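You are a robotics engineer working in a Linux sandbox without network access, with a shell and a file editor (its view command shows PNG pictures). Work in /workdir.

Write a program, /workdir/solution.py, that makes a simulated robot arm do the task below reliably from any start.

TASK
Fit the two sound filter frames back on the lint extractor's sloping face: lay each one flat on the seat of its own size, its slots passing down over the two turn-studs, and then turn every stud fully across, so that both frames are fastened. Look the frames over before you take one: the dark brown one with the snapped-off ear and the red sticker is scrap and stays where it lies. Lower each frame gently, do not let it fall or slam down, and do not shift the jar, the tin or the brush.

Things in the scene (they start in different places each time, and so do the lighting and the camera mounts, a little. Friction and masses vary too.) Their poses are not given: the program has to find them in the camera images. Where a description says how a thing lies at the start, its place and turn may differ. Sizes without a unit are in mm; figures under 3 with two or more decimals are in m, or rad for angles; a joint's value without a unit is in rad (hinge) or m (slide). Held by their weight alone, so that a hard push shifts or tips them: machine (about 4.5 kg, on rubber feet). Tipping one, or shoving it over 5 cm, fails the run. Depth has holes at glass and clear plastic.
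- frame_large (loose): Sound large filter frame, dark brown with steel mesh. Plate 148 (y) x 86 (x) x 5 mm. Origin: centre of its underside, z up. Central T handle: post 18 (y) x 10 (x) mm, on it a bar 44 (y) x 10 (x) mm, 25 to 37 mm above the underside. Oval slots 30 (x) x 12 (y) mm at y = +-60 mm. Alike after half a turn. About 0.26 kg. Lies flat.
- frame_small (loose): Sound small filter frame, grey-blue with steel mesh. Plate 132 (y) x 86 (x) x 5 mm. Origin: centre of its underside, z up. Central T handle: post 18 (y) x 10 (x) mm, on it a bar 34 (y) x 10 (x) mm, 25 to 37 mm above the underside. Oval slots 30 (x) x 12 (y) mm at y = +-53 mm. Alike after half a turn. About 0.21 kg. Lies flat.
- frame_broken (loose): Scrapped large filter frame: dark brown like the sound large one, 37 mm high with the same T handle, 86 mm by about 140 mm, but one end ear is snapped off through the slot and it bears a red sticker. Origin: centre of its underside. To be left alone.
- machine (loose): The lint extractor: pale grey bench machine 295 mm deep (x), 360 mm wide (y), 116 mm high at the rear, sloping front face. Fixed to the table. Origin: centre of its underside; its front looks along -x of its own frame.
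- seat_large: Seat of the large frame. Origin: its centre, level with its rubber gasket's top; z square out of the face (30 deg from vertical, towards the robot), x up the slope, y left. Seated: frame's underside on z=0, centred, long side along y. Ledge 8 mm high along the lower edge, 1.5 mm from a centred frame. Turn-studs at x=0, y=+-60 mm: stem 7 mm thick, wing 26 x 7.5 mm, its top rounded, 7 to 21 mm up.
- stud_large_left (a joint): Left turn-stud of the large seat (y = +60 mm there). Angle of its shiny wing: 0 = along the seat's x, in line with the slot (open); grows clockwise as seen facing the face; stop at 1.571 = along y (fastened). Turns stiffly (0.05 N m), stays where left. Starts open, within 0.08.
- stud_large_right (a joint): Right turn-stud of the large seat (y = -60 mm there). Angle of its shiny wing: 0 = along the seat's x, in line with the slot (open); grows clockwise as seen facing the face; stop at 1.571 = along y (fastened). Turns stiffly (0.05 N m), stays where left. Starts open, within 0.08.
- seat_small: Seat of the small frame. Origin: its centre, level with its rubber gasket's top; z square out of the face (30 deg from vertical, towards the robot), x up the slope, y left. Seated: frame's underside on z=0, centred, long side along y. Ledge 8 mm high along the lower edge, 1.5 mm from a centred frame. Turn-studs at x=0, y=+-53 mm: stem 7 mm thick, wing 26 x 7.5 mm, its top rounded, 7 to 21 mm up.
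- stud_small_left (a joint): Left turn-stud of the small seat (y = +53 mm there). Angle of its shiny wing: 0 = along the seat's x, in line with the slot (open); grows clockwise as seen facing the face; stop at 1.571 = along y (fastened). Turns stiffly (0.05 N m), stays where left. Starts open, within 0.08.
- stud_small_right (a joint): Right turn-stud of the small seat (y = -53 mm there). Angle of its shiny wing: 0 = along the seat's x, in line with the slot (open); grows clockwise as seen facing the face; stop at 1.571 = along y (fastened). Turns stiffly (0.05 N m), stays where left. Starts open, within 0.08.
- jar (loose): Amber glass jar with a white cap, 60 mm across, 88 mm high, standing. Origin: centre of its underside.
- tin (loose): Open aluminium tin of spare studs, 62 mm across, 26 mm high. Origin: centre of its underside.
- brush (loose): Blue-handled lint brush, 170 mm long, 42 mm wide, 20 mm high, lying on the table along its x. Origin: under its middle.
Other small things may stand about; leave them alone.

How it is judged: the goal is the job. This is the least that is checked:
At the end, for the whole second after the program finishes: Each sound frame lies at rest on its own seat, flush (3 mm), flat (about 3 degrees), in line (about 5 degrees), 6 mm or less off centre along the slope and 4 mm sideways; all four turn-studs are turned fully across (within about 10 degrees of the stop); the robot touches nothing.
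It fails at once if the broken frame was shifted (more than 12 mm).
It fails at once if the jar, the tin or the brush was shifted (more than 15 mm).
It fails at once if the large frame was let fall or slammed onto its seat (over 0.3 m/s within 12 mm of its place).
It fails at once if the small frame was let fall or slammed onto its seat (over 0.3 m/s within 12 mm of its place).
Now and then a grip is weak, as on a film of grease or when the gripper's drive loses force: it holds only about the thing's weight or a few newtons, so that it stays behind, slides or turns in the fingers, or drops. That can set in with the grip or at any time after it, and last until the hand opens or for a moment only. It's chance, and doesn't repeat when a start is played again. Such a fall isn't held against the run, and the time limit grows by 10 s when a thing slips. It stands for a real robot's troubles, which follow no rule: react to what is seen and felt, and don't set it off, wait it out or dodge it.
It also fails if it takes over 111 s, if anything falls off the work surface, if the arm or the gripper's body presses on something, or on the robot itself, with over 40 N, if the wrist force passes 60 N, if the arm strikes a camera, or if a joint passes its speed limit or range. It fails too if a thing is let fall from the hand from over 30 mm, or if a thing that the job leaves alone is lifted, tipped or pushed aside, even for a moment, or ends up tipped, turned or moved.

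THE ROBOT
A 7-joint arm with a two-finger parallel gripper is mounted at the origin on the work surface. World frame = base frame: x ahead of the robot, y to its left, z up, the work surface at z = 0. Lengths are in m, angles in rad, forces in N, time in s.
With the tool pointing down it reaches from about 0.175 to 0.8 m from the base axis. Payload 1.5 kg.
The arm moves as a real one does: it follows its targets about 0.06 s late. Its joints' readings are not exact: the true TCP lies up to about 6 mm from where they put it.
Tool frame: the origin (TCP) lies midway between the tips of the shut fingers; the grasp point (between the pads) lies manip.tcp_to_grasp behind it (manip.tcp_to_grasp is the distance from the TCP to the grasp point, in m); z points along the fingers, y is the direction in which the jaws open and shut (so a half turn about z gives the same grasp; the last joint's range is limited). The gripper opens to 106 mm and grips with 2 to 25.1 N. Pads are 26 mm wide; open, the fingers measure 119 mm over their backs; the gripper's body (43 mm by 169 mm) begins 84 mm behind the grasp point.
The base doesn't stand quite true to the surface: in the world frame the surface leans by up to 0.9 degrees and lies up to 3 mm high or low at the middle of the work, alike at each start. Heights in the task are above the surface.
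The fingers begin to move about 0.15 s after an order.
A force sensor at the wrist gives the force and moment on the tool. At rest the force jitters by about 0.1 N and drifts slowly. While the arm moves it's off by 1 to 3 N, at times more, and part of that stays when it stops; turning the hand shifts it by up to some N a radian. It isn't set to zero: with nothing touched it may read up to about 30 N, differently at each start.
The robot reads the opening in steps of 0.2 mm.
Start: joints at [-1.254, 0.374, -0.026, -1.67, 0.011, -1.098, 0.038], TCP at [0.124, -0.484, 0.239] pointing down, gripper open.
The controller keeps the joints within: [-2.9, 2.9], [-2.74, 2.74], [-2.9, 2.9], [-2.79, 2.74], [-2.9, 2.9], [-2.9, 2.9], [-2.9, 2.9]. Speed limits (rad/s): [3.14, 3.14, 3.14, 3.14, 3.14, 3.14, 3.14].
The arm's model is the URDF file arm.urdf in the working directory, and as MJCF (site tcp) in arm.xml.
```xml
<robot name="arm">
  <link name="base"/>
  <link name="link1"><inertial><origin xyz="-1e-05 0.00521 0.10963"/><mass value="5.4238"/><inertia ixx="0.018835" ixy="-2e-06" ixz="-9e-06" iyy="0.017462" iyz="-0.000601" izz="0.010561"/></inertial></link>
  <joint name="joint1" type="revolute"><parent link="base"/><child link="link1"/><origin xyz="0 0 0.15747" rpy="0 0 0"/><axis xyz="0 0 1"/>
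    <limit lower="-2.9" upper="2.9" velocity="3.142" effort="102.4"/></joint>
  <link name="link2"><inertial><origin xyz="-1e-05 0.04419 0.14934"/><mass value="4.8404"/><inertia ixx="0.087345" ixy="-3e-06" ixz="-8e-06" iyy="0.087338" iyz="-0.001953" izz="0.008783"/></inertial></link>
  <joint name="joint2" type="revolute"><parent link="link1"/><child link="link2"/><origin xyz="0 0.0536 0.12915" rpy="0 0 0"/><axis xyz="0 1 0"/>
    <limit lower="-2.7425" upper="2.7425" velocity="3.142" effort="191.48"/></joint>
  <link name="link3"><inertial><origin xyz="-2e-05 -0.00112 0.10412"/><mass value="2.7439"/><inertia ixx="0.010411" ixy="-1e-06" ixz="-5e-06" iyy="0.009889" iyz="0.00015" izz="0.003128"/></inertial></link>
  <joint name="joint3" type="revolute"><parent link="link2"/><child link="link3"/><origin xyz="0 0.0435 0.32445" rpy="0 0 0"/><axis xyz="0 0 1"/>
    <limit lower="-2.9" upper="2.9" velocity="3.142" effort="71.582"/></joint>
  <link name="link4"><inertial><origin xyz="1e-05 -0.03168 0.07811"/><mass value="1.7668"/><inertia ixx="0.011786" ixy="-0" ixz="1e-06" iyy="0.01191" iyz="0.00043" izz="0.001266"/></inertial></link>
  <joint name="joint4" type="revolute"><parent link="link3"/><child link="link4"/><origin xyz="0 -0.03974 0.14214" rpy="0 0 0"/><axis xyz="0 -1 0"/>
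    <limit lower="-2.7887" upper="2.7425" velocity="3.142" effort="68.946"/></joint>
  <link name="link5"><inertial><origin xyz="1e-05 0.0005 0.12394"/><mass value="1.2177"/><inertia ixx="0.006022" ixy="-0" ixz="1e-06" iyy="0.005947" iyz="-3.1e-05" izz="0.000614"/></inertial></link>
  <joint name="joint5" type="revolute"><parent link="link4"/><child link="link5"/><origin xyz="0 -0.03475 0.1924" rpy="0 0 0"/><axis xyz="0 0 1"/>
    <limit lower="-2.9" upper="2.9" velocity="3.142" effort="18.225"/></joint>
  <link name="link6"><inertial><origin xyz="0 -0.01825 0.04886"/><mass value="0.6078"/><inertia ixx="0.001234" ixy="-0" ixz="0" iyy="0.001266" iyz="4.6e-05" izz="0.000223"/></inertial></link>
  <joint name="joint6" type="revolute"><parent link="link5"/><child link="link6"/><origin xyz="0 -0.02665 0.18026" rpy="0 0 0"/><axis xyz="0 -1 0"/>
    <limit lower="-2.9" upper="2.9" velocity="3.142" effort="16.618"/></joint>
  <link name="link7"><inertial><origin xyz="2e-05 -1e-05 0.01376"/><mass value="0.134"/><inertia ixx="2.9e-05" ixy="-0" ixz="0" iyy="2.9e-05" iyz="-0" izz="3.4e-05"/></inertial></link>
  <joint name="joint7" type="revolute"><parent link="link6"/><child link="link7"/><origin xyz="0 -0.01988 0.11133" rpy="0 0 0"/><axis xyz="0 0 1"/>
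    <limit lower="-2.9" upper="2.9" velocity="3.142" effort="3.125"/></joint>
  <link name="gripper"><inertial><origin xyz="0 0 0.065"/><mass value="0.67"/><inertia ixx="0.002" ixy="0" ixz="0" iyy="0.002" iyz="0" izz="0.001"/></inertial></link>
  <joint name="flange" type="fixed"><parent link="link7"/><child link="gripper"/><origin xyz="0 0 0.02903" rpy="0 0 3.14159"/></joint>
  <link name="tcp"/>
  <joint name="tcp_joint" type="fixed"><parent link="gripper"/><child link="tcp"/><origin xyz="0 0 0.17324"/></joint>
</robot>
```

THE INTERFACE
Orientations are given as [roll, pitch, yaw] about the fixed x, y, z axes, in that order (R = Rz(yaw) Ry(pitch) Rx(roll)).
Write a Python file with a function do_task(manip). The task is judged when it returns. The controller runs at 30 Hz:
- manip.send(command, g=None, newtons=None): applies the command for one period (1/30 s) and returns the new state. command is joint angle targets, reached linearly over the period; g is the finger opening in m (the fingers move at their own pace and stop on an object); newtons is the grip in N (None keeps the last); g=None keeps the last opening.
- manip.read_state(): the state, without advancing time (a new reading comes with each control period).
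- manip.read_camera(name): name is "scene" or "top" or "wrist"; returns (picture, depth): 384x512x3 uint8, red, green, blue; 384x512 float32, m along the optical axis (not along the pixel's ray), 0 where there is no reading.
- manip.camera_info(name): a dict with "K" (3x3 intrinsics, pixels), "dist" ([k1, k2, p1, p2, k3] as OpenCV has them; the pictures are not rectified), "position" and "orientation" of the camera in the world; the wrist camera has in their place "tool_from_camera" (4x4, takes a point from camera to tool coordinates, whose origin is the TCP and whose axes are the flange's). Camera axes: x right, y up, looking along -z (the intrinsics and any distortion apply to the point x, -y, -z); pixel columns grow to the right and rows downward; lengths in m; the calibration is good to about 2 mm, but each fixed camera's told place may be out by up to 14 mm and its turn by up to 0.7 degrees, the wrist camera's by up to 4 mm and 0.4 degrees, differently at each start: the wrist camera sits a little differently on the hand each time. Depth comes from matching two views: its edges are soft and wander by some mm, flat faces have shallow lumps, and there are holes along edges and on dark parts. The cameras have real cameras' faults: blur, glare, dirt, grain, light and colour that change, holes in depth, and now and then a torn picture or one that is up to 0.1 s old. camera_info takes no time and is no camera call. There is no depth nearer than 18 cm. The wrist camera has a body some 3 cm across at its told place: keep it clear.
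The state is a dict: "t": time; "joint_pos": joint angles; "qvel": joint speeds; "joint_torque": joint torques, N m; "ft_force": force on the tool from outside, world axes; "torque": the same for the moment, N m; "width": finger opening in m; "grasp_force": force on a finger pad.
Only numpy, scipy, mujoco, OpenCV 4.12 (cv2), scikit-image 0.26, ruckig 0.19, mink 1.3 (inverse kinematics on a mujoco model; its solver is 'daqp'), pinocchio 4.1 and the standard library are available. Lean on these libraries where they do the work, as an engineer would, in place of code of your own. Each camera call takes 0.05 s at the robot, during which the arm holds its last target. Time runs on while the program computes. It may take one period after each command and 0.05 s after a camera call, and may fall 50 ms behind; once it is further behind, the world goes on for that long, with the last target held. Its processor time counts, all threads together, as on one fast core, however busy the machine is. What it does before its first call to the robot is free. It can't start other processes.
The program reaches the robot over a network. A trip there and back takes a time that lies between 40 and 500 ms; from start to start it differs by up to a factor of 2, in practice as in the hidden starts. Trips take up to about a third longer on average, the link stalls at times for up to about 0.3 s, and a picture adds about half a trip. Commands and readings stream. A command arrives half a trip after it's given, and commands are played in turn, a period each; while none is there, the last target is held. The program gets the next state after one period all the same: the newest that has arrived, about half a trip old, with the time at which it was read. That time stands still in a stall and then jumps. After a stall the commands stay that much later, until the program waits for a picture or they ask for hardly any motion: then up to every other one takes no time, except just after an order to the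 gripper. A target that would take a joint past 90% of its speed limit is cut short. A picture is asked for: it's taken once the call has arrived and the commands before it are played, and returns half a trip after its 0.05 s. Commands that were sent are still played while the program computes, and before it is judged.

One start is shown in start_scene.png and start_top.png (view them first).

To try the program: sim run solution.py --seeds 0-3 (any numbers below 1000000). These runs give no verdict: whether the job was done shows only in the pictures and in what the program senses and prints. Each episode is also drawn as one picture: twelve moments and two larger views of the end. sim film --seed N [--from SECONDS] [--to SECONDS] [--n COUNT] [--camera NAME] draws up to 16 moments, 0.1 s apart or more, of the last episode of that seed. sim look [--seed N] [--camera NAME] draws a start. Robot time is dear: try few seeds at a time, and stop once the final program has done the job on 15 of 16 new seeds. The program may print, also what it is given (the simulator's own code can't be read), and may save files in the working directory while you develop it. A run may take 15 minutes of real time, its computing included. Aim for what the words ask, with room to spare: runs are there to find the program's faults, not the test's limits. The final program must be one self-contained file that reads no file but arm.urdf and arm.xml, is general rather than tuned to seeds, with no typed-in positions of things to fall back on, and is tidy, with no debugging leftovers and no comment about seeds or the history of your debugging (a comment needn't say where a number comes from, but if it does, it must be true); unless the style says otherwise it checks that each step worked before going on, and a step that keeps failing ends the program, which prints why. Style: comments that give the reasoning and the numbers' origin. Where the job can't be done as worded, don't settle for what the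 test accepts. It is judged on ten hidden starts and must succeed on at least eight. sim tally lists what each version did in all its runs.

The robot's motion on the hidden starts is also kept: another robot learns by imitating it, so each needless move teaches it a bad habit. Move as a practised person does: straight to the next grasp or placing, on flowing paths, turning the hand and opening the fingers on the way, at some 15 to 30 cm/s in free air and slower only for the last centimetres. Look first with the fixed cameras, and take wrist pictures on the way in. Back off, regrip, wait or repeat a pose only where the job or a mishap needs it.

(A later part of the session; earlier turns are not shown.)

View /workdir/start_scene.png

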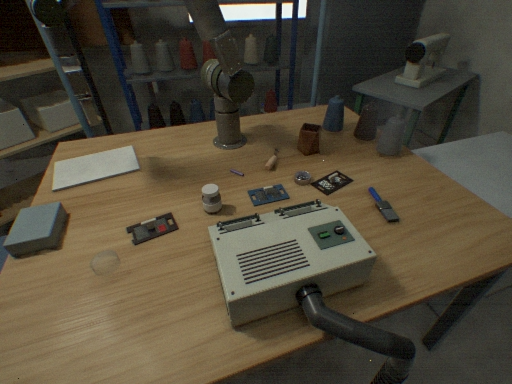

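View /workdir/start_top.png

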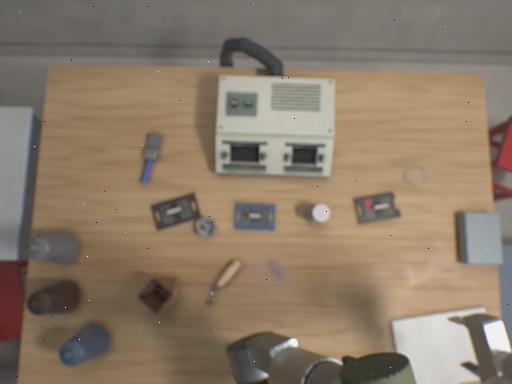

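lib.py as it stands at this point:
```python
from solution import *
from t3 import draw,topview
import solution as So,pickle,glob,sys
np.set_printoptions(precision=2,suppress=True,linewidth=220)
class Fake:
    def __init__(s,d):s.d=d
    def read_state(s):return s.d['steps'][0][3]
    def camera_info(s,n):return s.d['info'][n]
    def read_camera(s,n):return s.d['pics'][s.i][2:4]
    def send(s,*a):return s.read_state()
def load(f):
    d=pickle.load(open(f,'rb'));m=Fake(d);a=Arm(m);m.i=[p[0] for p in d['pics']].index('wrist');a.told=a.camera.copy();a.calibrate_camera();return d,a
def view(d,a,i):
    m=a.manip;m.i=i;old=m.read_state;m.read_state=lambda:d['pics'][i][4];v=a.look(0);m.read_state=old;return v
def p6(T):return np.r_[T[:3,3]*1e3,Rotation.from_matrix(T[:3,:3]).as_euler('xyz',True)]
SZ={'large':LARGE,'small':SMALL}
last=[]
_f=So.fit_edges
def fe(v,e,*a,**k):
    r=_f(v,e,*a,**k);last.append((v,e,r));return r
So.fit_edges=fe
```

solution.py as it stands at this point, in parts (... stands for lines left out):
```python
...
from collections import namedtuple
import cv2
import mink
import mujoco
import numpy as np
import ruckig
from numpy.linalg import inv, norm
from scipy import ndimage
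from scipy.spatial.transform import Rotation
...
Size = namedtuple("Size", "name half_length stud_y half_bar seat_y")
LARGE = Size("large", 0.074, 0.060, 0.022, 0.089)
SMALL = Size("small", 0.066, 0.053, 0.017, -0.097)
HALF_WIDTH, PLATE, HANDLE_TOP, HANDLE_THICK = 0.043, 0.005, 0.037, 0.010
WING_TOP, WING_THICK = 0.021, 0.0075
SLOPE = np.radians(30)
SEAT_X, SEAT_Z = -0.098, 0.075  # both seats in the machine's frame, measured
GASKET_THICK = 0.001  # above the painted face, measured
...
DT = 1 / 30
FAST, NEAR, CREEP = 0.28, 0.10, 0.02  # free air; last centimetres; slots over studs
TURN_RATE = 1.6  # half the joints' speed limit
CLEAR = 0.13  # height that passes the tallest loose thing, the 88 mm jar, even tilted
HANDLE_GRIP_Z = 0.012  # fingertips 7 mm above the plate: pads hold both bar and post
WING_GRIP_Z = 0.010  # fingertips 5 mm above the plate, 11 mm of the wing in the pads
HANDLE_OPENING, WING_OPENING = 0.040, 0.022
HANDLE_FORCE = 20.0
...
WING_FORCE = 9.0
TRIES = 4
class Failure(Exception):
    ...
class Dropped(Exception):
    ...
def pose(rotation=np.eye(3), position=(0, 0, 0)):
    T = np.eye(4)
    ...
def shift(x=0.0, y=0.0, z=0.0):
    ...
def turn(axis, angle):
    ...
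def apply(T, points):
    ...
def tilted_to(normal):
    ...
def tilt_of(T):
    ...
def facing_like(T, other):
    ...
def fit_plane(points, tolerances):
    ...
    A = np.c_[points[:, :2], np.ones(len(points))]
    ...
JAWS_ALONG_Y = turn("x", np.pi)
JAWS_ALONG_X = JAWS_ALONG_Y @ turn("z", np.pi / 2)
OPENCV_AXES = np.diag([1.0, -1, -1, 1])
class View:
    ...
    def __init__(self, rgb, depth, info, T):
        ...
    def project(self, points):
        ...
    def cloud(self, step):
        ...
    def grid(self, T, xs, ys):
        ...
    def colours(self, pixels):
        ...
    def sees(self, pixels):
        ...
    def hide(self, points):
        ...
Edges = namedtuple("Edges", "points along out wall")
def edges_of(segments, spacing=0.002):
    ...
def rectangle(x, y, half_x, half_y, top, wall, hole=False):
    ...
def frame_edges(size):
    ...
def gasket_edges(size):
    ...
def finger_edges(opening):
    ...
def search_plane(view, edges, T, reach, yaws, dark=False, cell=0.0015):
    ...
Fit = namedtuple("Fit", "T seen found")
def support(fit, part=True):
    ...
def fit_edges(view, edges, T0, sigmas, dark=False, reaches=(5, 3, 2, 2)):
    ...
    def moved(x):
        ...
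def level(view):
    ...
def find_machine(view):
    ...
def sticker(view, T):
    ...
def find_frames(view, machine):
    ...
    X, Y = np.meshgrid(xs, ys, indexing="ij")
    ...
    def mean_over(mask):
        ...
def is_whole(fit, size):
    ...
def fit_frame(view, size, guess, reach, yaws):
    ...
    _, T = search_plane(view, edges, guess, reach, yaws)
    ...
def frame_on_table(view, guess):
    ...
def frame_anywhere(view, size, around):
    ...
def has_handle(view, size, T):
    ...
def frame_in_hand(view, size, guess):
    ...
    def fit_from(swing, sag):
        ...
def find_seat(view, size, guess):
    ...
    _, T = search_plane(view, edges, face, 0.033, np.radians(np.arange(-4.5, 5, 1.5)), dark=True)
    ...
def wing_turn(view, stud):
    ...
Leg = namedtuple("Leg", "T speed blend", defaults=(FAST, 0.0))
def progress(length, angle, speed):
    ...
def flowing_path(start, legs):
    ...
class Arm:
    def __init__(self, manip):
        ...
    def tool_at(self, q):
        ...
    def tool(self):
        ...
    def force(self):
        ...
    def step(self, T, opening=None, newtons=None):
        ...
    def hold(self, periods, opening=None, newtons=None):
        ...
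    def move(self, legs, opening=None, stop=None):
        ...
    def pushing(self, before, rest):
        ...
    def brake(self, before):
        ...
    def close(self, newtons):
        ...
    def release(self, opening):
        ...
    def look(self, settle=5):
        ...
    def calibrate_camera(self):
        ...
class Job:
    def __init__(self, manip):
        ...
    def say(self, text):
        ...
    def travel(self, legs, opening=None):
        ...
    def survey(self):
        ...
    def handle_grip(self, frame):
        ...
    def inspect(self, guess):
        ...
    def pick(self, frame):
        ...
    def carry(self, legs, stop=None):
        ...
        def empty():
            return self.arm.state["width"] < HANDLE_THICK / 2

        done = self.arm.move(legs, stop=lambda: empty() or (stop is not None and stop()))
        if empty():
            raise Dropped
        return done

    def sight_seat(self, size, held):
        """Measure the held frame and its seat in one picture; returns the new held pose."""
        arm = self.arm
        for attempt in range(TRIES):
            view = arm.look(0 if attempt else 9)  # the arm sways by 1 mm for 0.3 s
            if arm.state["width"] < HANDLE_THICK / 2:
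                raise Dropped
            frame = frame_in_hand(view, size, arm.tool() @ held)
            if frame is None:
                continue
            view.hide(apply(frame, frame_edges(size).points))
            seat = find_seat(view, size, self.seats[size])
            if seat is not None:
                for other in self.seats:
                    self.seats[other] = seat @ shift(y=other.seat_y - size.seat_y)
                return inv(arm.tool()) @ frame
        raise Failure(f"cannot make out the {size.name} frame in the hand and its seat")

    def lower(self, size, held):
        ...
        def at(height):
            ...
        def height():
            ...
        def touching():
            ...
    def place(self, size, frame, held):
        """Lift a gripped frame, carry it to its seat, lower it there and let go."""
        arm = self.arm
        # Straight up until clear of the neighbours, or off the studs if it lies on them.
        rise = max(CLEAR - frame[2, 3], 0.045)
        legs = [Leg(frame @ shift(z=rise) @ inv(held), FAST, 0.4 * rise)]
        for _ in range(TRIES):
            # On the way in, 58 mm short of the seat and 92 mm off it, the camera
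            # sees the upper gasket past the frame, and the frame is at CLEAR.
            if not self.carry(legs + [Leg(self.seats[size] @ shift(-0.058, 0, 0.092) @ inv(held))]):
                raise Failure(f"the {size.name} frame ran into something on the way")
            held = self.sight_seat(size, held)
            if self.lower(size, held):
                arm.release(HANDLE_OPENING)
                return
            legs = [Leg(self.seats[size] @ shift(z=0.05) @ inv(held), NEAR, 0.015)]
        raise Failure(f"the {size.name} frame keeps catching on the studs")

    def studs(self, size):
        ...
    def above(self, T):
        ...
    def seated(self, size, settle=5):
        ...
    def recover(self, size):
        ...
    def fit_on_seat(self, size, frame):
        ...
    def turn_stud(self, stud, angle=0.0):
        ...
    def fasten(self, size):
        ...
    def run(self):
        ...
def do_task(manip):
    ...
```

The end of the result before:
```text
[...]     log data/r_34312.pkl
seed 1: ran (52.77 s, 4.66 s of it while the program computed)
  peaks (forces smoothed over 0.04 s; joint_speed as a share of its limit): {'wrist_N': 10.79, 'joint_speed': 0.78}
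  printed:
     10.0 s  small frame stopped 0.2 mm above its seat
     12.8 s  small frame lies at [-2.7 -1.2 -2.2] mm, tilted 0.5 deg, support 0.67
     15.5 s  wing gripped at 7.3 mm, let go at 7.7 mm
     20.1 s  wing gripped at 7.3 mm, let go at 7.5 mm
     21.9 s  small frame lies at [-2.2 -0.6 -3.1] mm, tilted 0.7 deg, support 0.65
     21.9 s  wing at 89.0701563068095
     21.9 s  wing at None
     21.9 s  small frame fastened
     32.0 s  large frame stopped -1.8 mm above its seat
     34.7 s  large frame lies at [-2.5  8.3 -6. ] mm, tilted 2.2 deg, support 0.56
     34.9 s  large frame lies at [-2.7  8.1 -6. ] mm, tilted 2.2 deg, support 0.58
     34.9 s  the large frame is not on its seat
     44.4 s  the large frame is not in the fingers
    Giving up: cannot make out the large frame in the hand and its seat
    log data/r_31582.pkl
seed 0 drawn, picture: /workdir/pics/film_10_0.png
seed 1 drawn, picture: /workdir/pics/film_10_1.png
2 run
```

```bash
cd /workdir; cat > sheet.py <<'E'
from lib import *
def sheet(f,out,sel=None,cols=4):
    d=pickle.load(open(f,'rb'));ims=[]
    for i,p in enumerate(d['pics']):
        if sel and i not in sel:continue
        im=p[2][...,::-1].copy();cv2.putText(im,'%d t=%.1f'%(i,p[4]['t']),(5,20),0,.6,(0,0,255),2);ims.append(im)
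    ims+=[ims[0]*0]*(-len(ims)%cols)
    cv2.imwrite(out,np.vstack([np.hstack(ims[i:i+cols]) for i in range(0,len(ims),cols)]))
if __name__=='__main__':sheet(sys.argv[1],sys.argv[2],eval(sys.argv[3]) if len(sys.argv)>3 else None)
E
python sheet.py data/r_34312.pkl o.png; python sheet.py data/r_31582.pkl o2.png
```

View /workdir/o.png

View /workdir/o2.png

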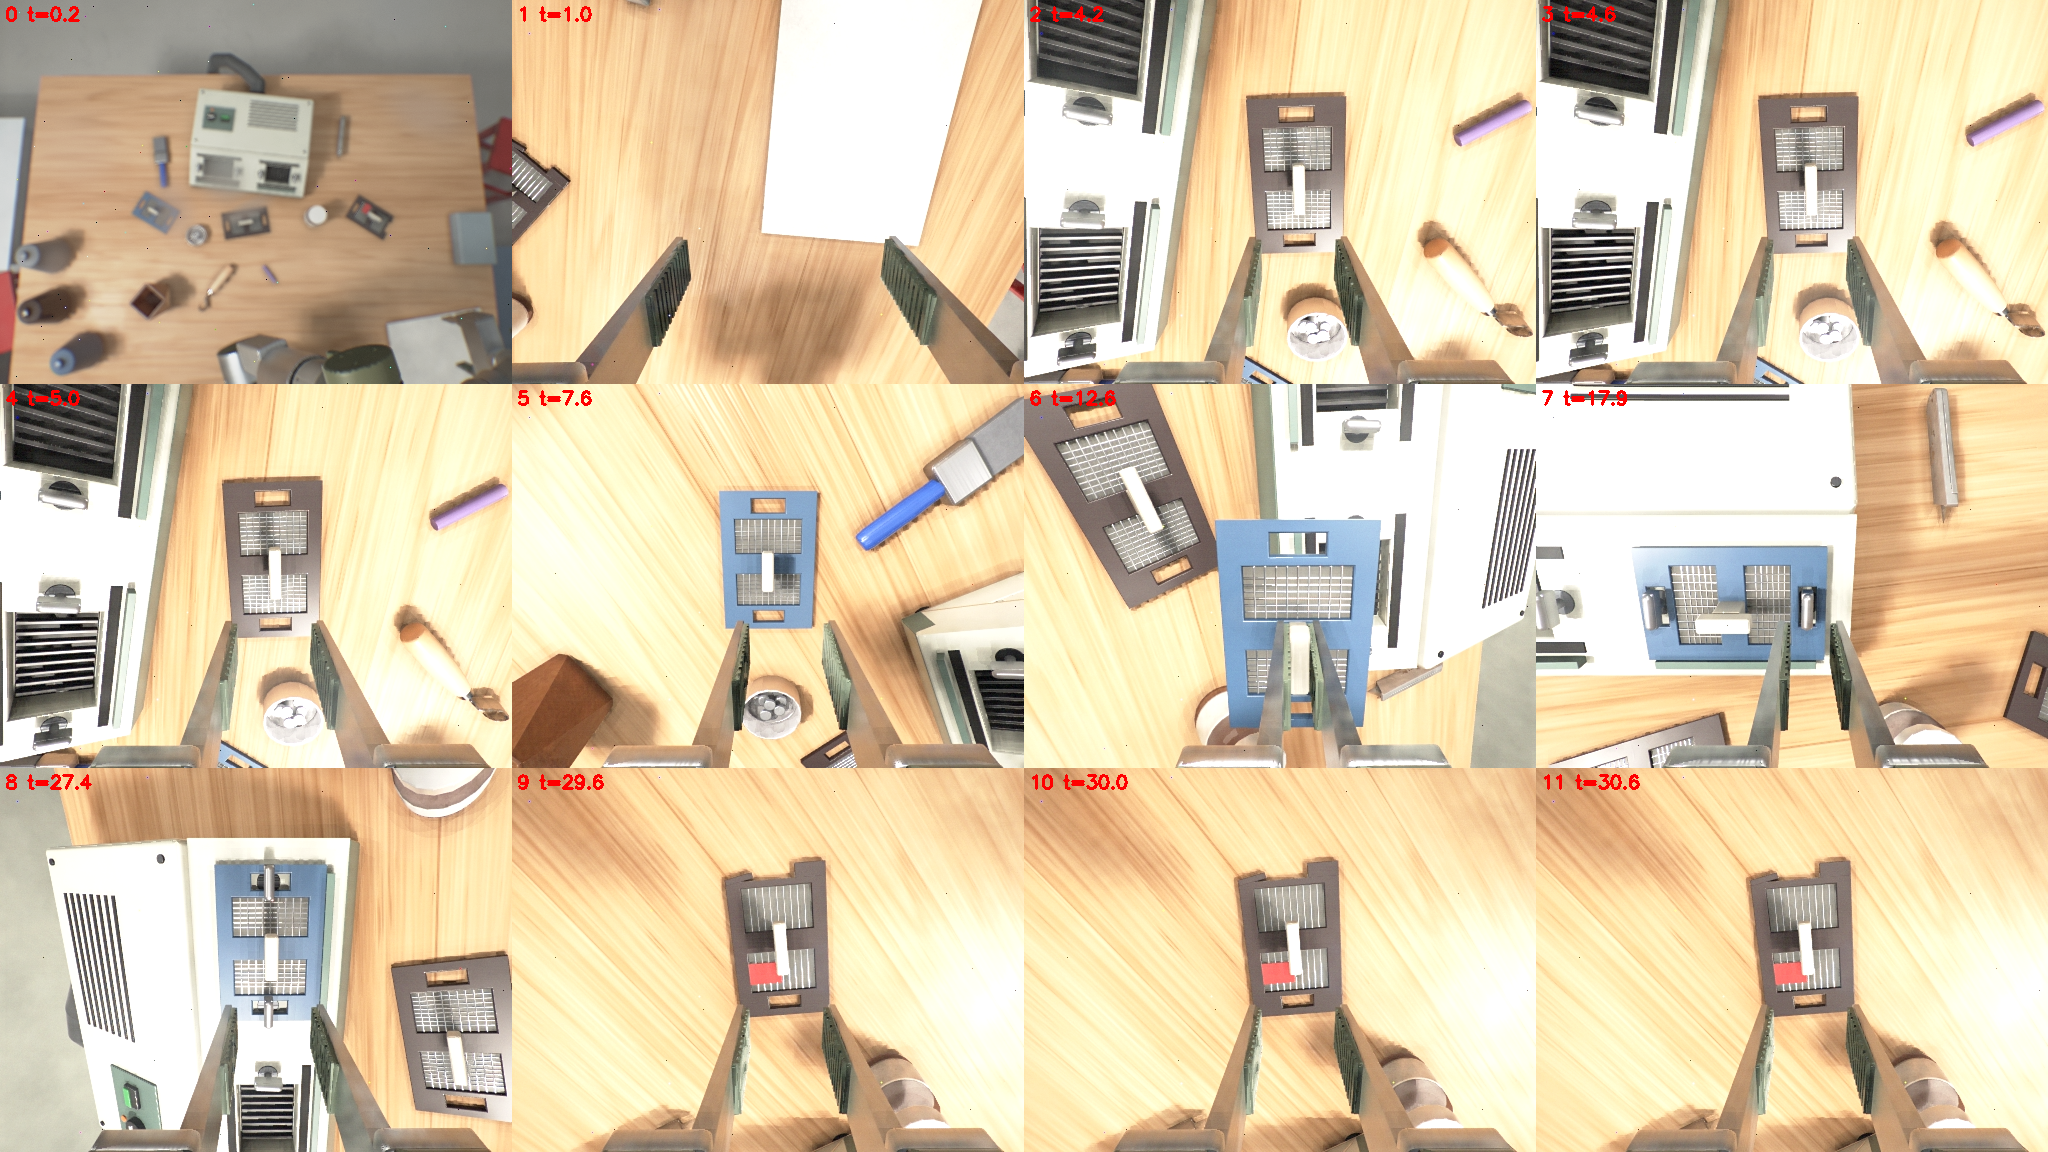

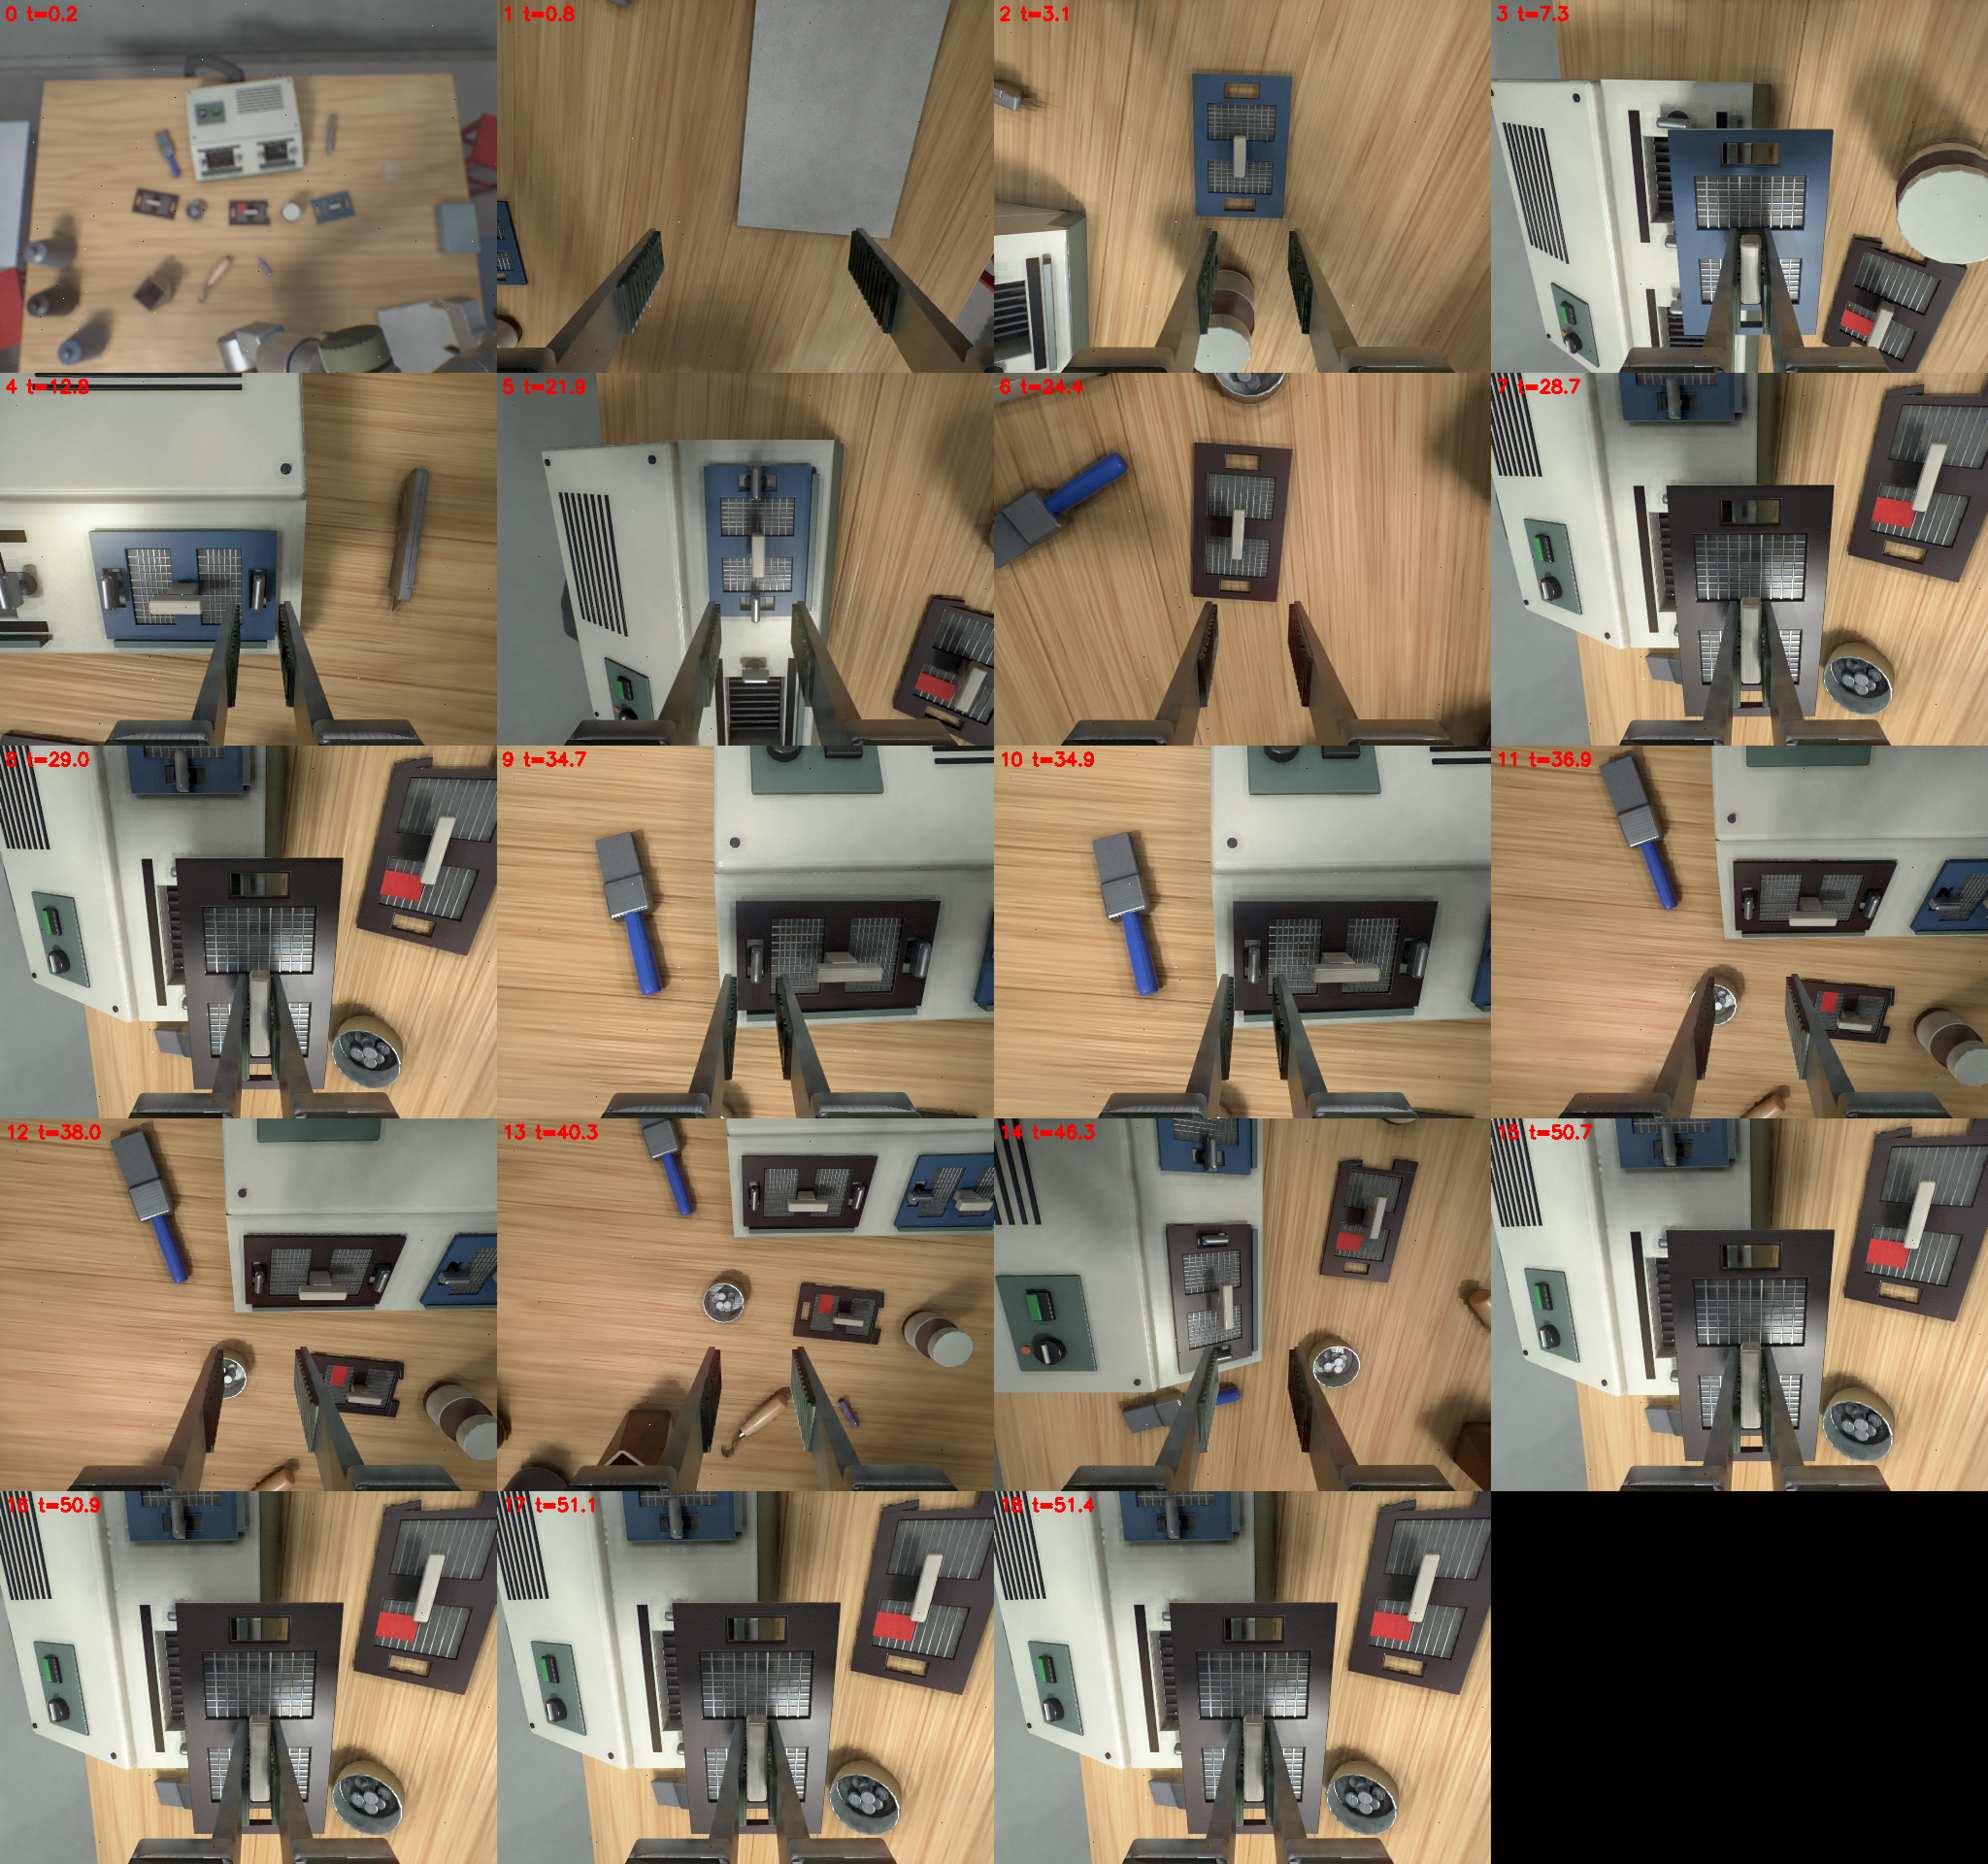

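```bash
cd /workdir; cat > replay.py <<'E'
from lib import *
def crop(v,e,f,w=600):
    im=draw(v,e,f);c=v.project(apply(f.T,e.points))*3;lo=c.min(0)-25;hi=c.max(0)+25;m=(lo+hi)/2;s=max(hi-lo)
    M=np.array([[w/s,0,w/2-m[0]*w/s],[0,w/s,w/2-m[1]*w/s]]);return cv2.warpAffine(im,M,(w,w))
def replay(f,kinds=('inspect','sight_seat','seated')):
    d,a=load(f);out=[];print(f)
    for n,i0,i1,p0,p1,args,r,seats in d['notes']:
        if n not in kinds:continue
        for p in range(p0,p1):
            v=view(d,a,p);del last[:]
            if n=='inspect':
                r=frame_on_table(v,args[0]);fs=[x for x in last if len(x[1].points)];L=len(fs)//2;c=[fs[L-1],fs[-1]]
                print(p,n,r and r[0].name,['%.2f'%support(x[2]) for x in c],'%.2f'%sticker(v,c[0][2].T));out.append((p,max(c,key=lambda x:support(x[2]))))
            if n=='sight_seat':
                z=SZ[args[0]];T=frame_in_hand(v,z,a.tool()@args[1]);x=max(last,key=lambda x:support(x[2]));out.append((p,x))
                v.hide(apply(x[2].T,frame_edges(z).points));S=find_seat(v,z,seats[args[0]]);out.append((p,last[-1]))
                print(p,n,T is not None,'%.2f'%support(x[2]),p6(inv(a.tool()@args[1])@x[2].T),S is not None,'%.2f'%support(last[-1][2]),p6(inv(seats[args[0]])@last[-1][2].T))
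            if n=='seated':
                z=SZ[args[0]];S=seats[args[0]];ft=fit_frame(v,z,S,.008,[0]);out.append((p,last[-1]))
                print(p,n,'%.2f'%support(ft),p6(inv(S)@ft.T),[wing_turn(v,S@shift(y=k*z.stud_y)) for k in(1,-1)])
    return out
if __name__=='__main__':
    ims=[]
    for arg in sys.argv[1:]:
        f,_,sel=arg.partition(':');o=replay(f if '/' in f else 'data/r_%s.pkl'%f)
        ims+=[crop(*x) for p,x in o if sel and p in eval(sel+',')]
    if ims:
        ims+=[ims[0]*0]*(-len(ims)%3);cv2.imwrite('o.png',np.vstack([np.hstack(ims[i:i+3]) for i in range(0,len(ims),3)]))
E
python replay.py 34312:2,6,7 31582:4,7,9 | sed 's/np.float64//g'
```

View /workdir/o.png

```text
data/r_34312.pkl
2 inspect None ['0.73', '0.66'] 0.09
3 inspect None ['0.73', '0.62'] 0.09
4 inspect None ['0.73', '0.63'] 0.09
5 inspect small ['0.71', '0.97'] 0.09
6 sight_seat True 0.86 [-0.49 -0.54 -0.3   0.24 -0.09  0.1 ] True 1.00 [-5.84 -3.5   1.99  0.68  0.67  2.73]
7 seated 0.76 [-0.9  -0.38  2.23  0.62 -0.28 -0.05] [(0.0005230866649210183), (0.04158646875144869)]
8 seated 0.71 [-0.01 -2.58  1.82  0.42 -0.59  0.1 ] [(1.525890399360019), (1.5598911441952013)]
9 inspect None ['0.62', '0.60'] 0.69
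10 inspect None ['0.58', '0.59'] 0.69
11 inspect None ['0.58', '0.61'] 0.69
data/r_31582.pkl
2 inspect small ['0.60', '0.84'] 0.10
3 sight_seat True 0.85 [-0.11 -0.38  2.81 -0.17 -0.03  0.06] True 1.00 [ 3.29 -9.74 -0.78 -1.11  0.99 -1.42]
4 seated 0.67 [-2.7  -1.16 -2.23  0.11 -0.46 -0.21] [(0.03684082250110821), (0.0847210028655082)]
5 seated 0.65 [-2.24 -0.64 -3.06  0.09 -0.71  0.05] [None, (1.5545674928198183)]
6 inspect large ['0.72', '0.63'] 0.22
7 sight_seat True 0.94 [-0.12 -1.04  2.45 -0.08 -0.34  0.12] False 0.95 [ 0.39  1.09 -8.08 -3.17 -0.29 -0.98]
8 sight_seat True 0.92 [-0.1  -1.03  2.36 -0.05 -0.29  0.11] True 1.00 [-2.2   0.75  1.83 -2.63 -0.57 -0.8 ]
9 seated 0.56 [-2.5   8.28 -5.99  2.15  0.37 -0.08] [(0.0791612610979376), None]
10 seated 0.58 [-2.75  8.1  -5.95  2.17  0.19  0.02] [(0.07774014438628006), None]
15 sight_seat True 0.94 [-0.14 -1.55  2.42 -0.34 -0.29  0.16] False 0.95 [  4.57   1.44 -13.72  -1.75  -0.29  -0.64]
16 sight_seat True 0.94 [-0.16 -1.55  2.42 -0.34 -0.34  0.16] False 0.95 [  4.69   1.5  -13.36  -1.57  -0.13  -0.55]
17 sight_seat True 0.95 [-0.14 -1.55  2.43 -0.33 -0.34  0.15] False 0.95 [  3.33   1.29 -10.25  -1.66  -0.26  -0.58]
18 sight_seat True 0.93 [-0.16 -1.56  2.43 -0.35 -0.33  0.16] False 0.95 [  3.99   1.45 -12.12  -1.84  -0.06  -0.66]
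```

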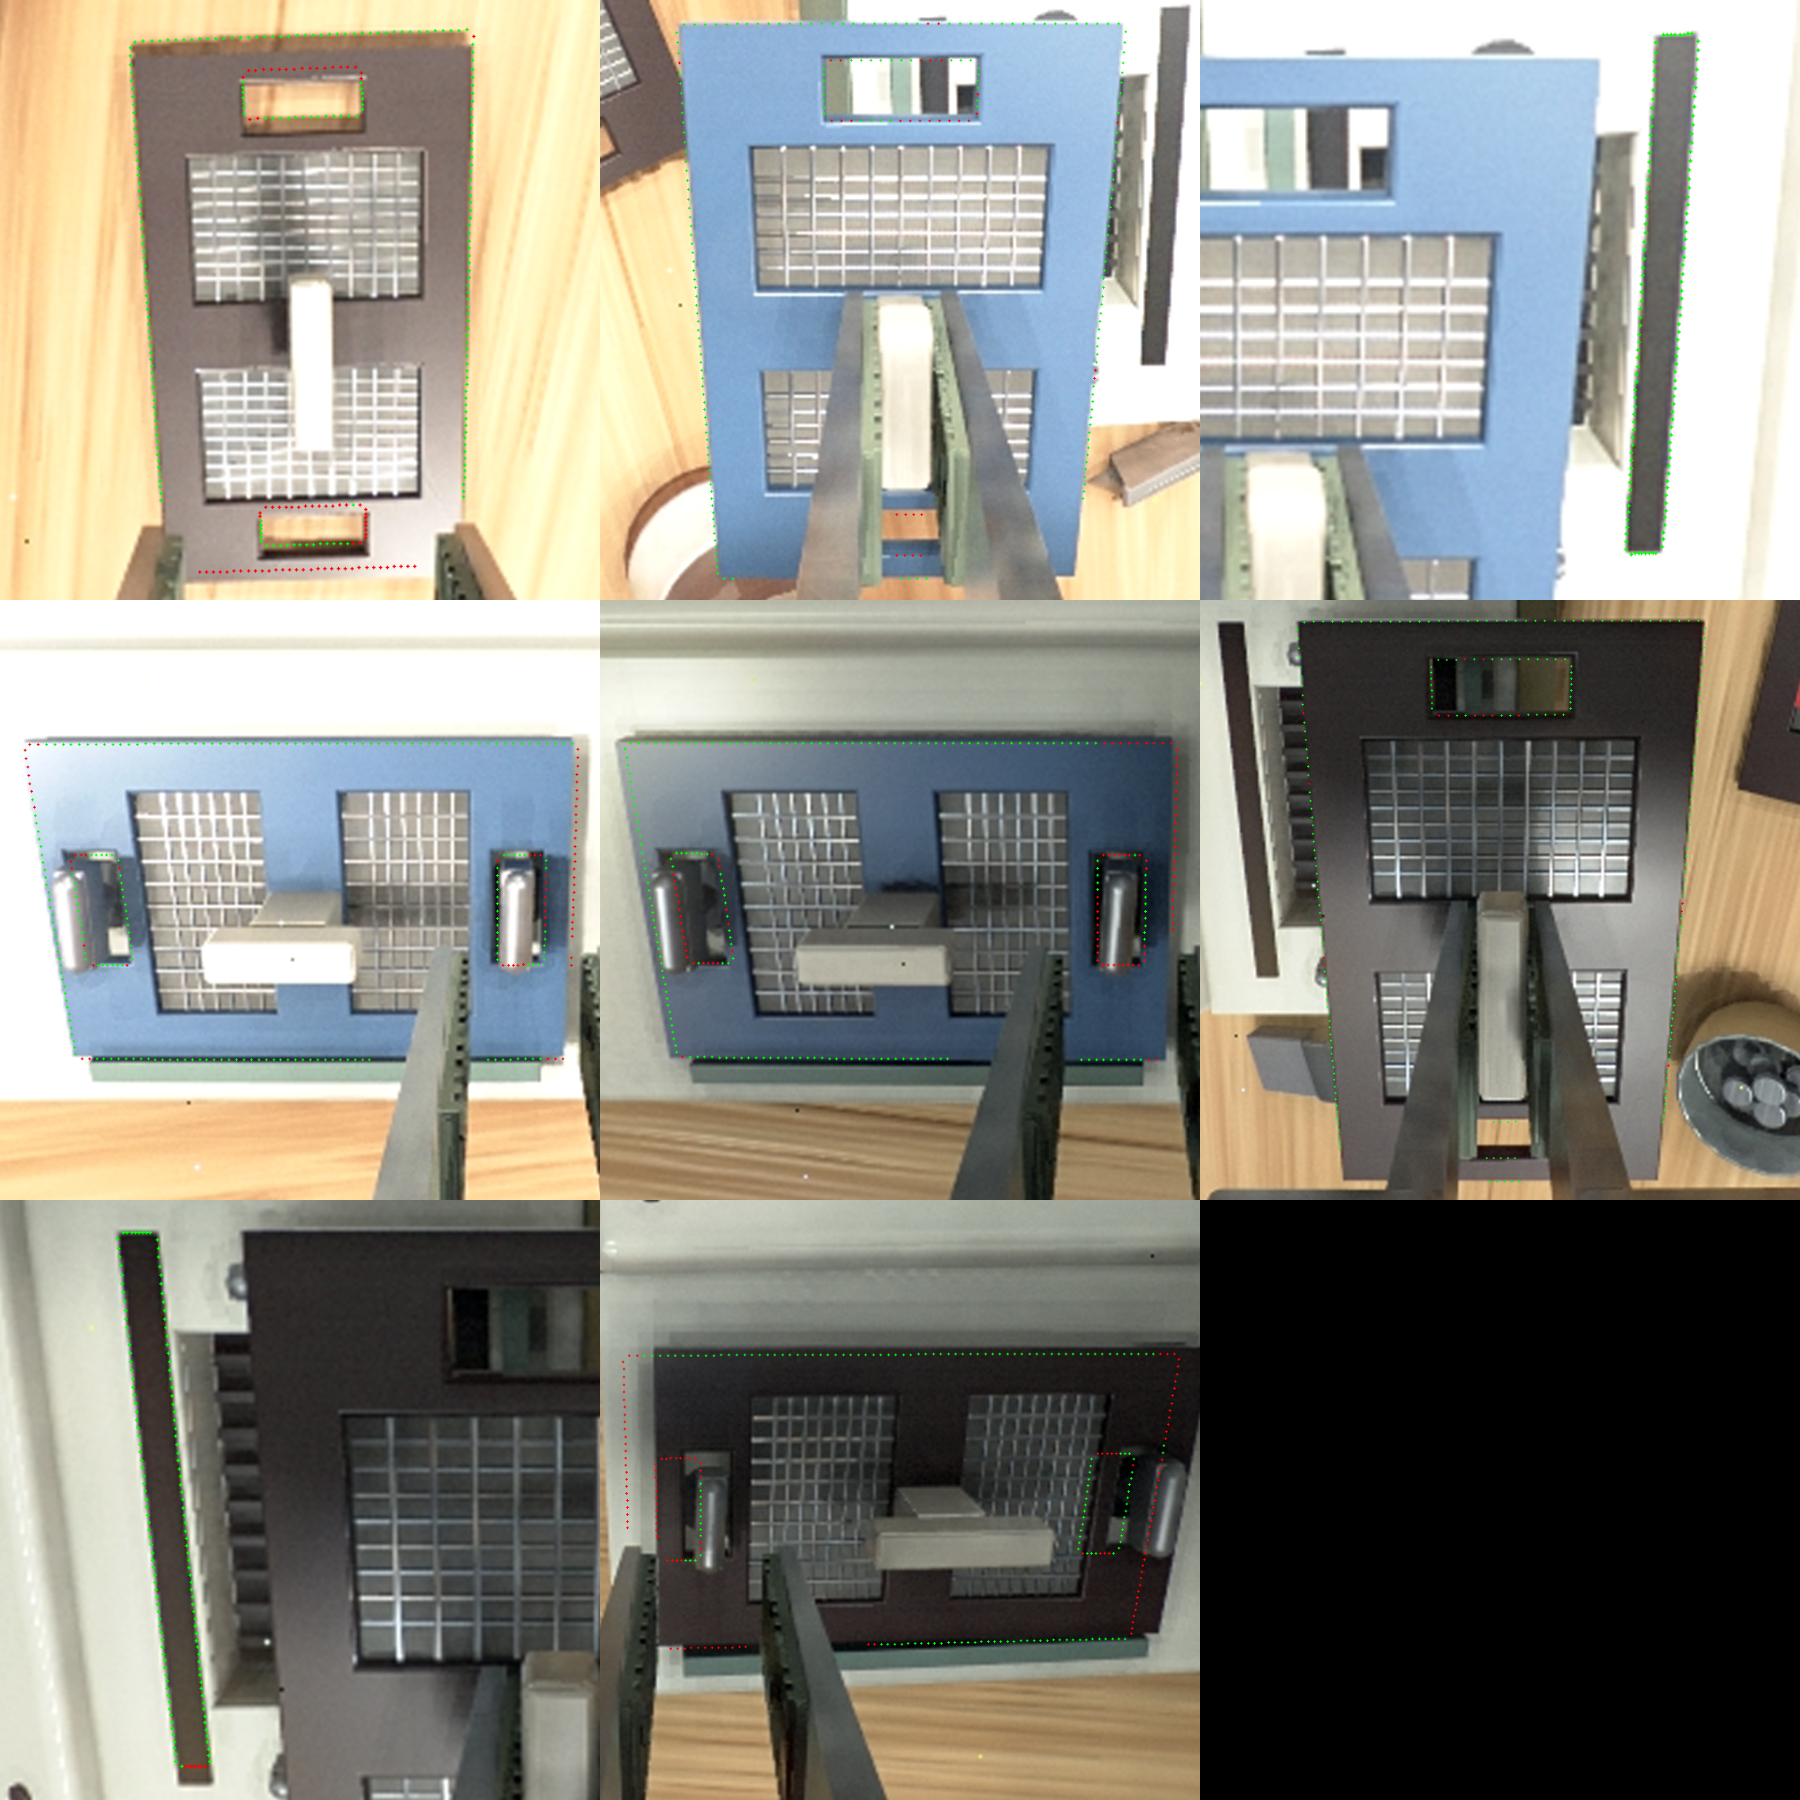

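```bash
cd /workdir; cat > t8.py <<'E'
from replay import *
ims=[];dp=[]
for f,p in(('34312',6),('31582',3),('31582',7)):
    o=[x for q,x in replay('data/r_%s.pkl'%f,('sight_seat',)) if q==p];v,e,ft=o[0]
    g=.0001;xs=np.arange(-.08,.08,g);ys=np.arange(-.05,.05,g)
    T=ft.T if apply(inv(ft.T),v.T[:3,3])[1]<0 else ft.T@turn('z',np.pi)
    px=v.grid(T@shift(z=PLATE)@turn('z',np.pi/2),xs,ys).astype(np.float32)
    im=cv2.remap(v.rgb[...,::-1].copy(),px,None,cv2.INTER_CUBIC);im=(255*(im/255)**.7).astype(np.uint8)
    for k in range(0,1600,50):cv2.line(im,(0,k),(30,k),(0,0,255),1);cv2.line(im,(380,k),(400,k),(0,0,255),1);cv2.putText(im,str(k//10-80),(32,k+4),0,.5,(0,0,255))
    for k in range(0,1000,50):cv2.line(im,(k,500),(k,520),(0,0,255),1)
    ims.append(cv2.resize(im,None,fx=.65,fy=.65,interpolation=cv2.INTER_AREA))
    v,e,ft=o[1];d=v.depth.copy();v.depth=d+(d==0);P=apply(inv(ft.T),v.cloud(1))
    h=cv2.applyColorMap(np.clip((P[:,2].reshape(384,512)+.02)/.04*255,0,255).astype(np.uint8),cv2.COLORMAP_TURBO);h[d==0]=0;dp.append(cv2.resize(h,(650,488)))
cv2.imwrite('o.png',np.vstack([np.hstack(ims),np.hstack(dp)]))
E
python t8.py >/dev/null
```

View /workdir/o.png

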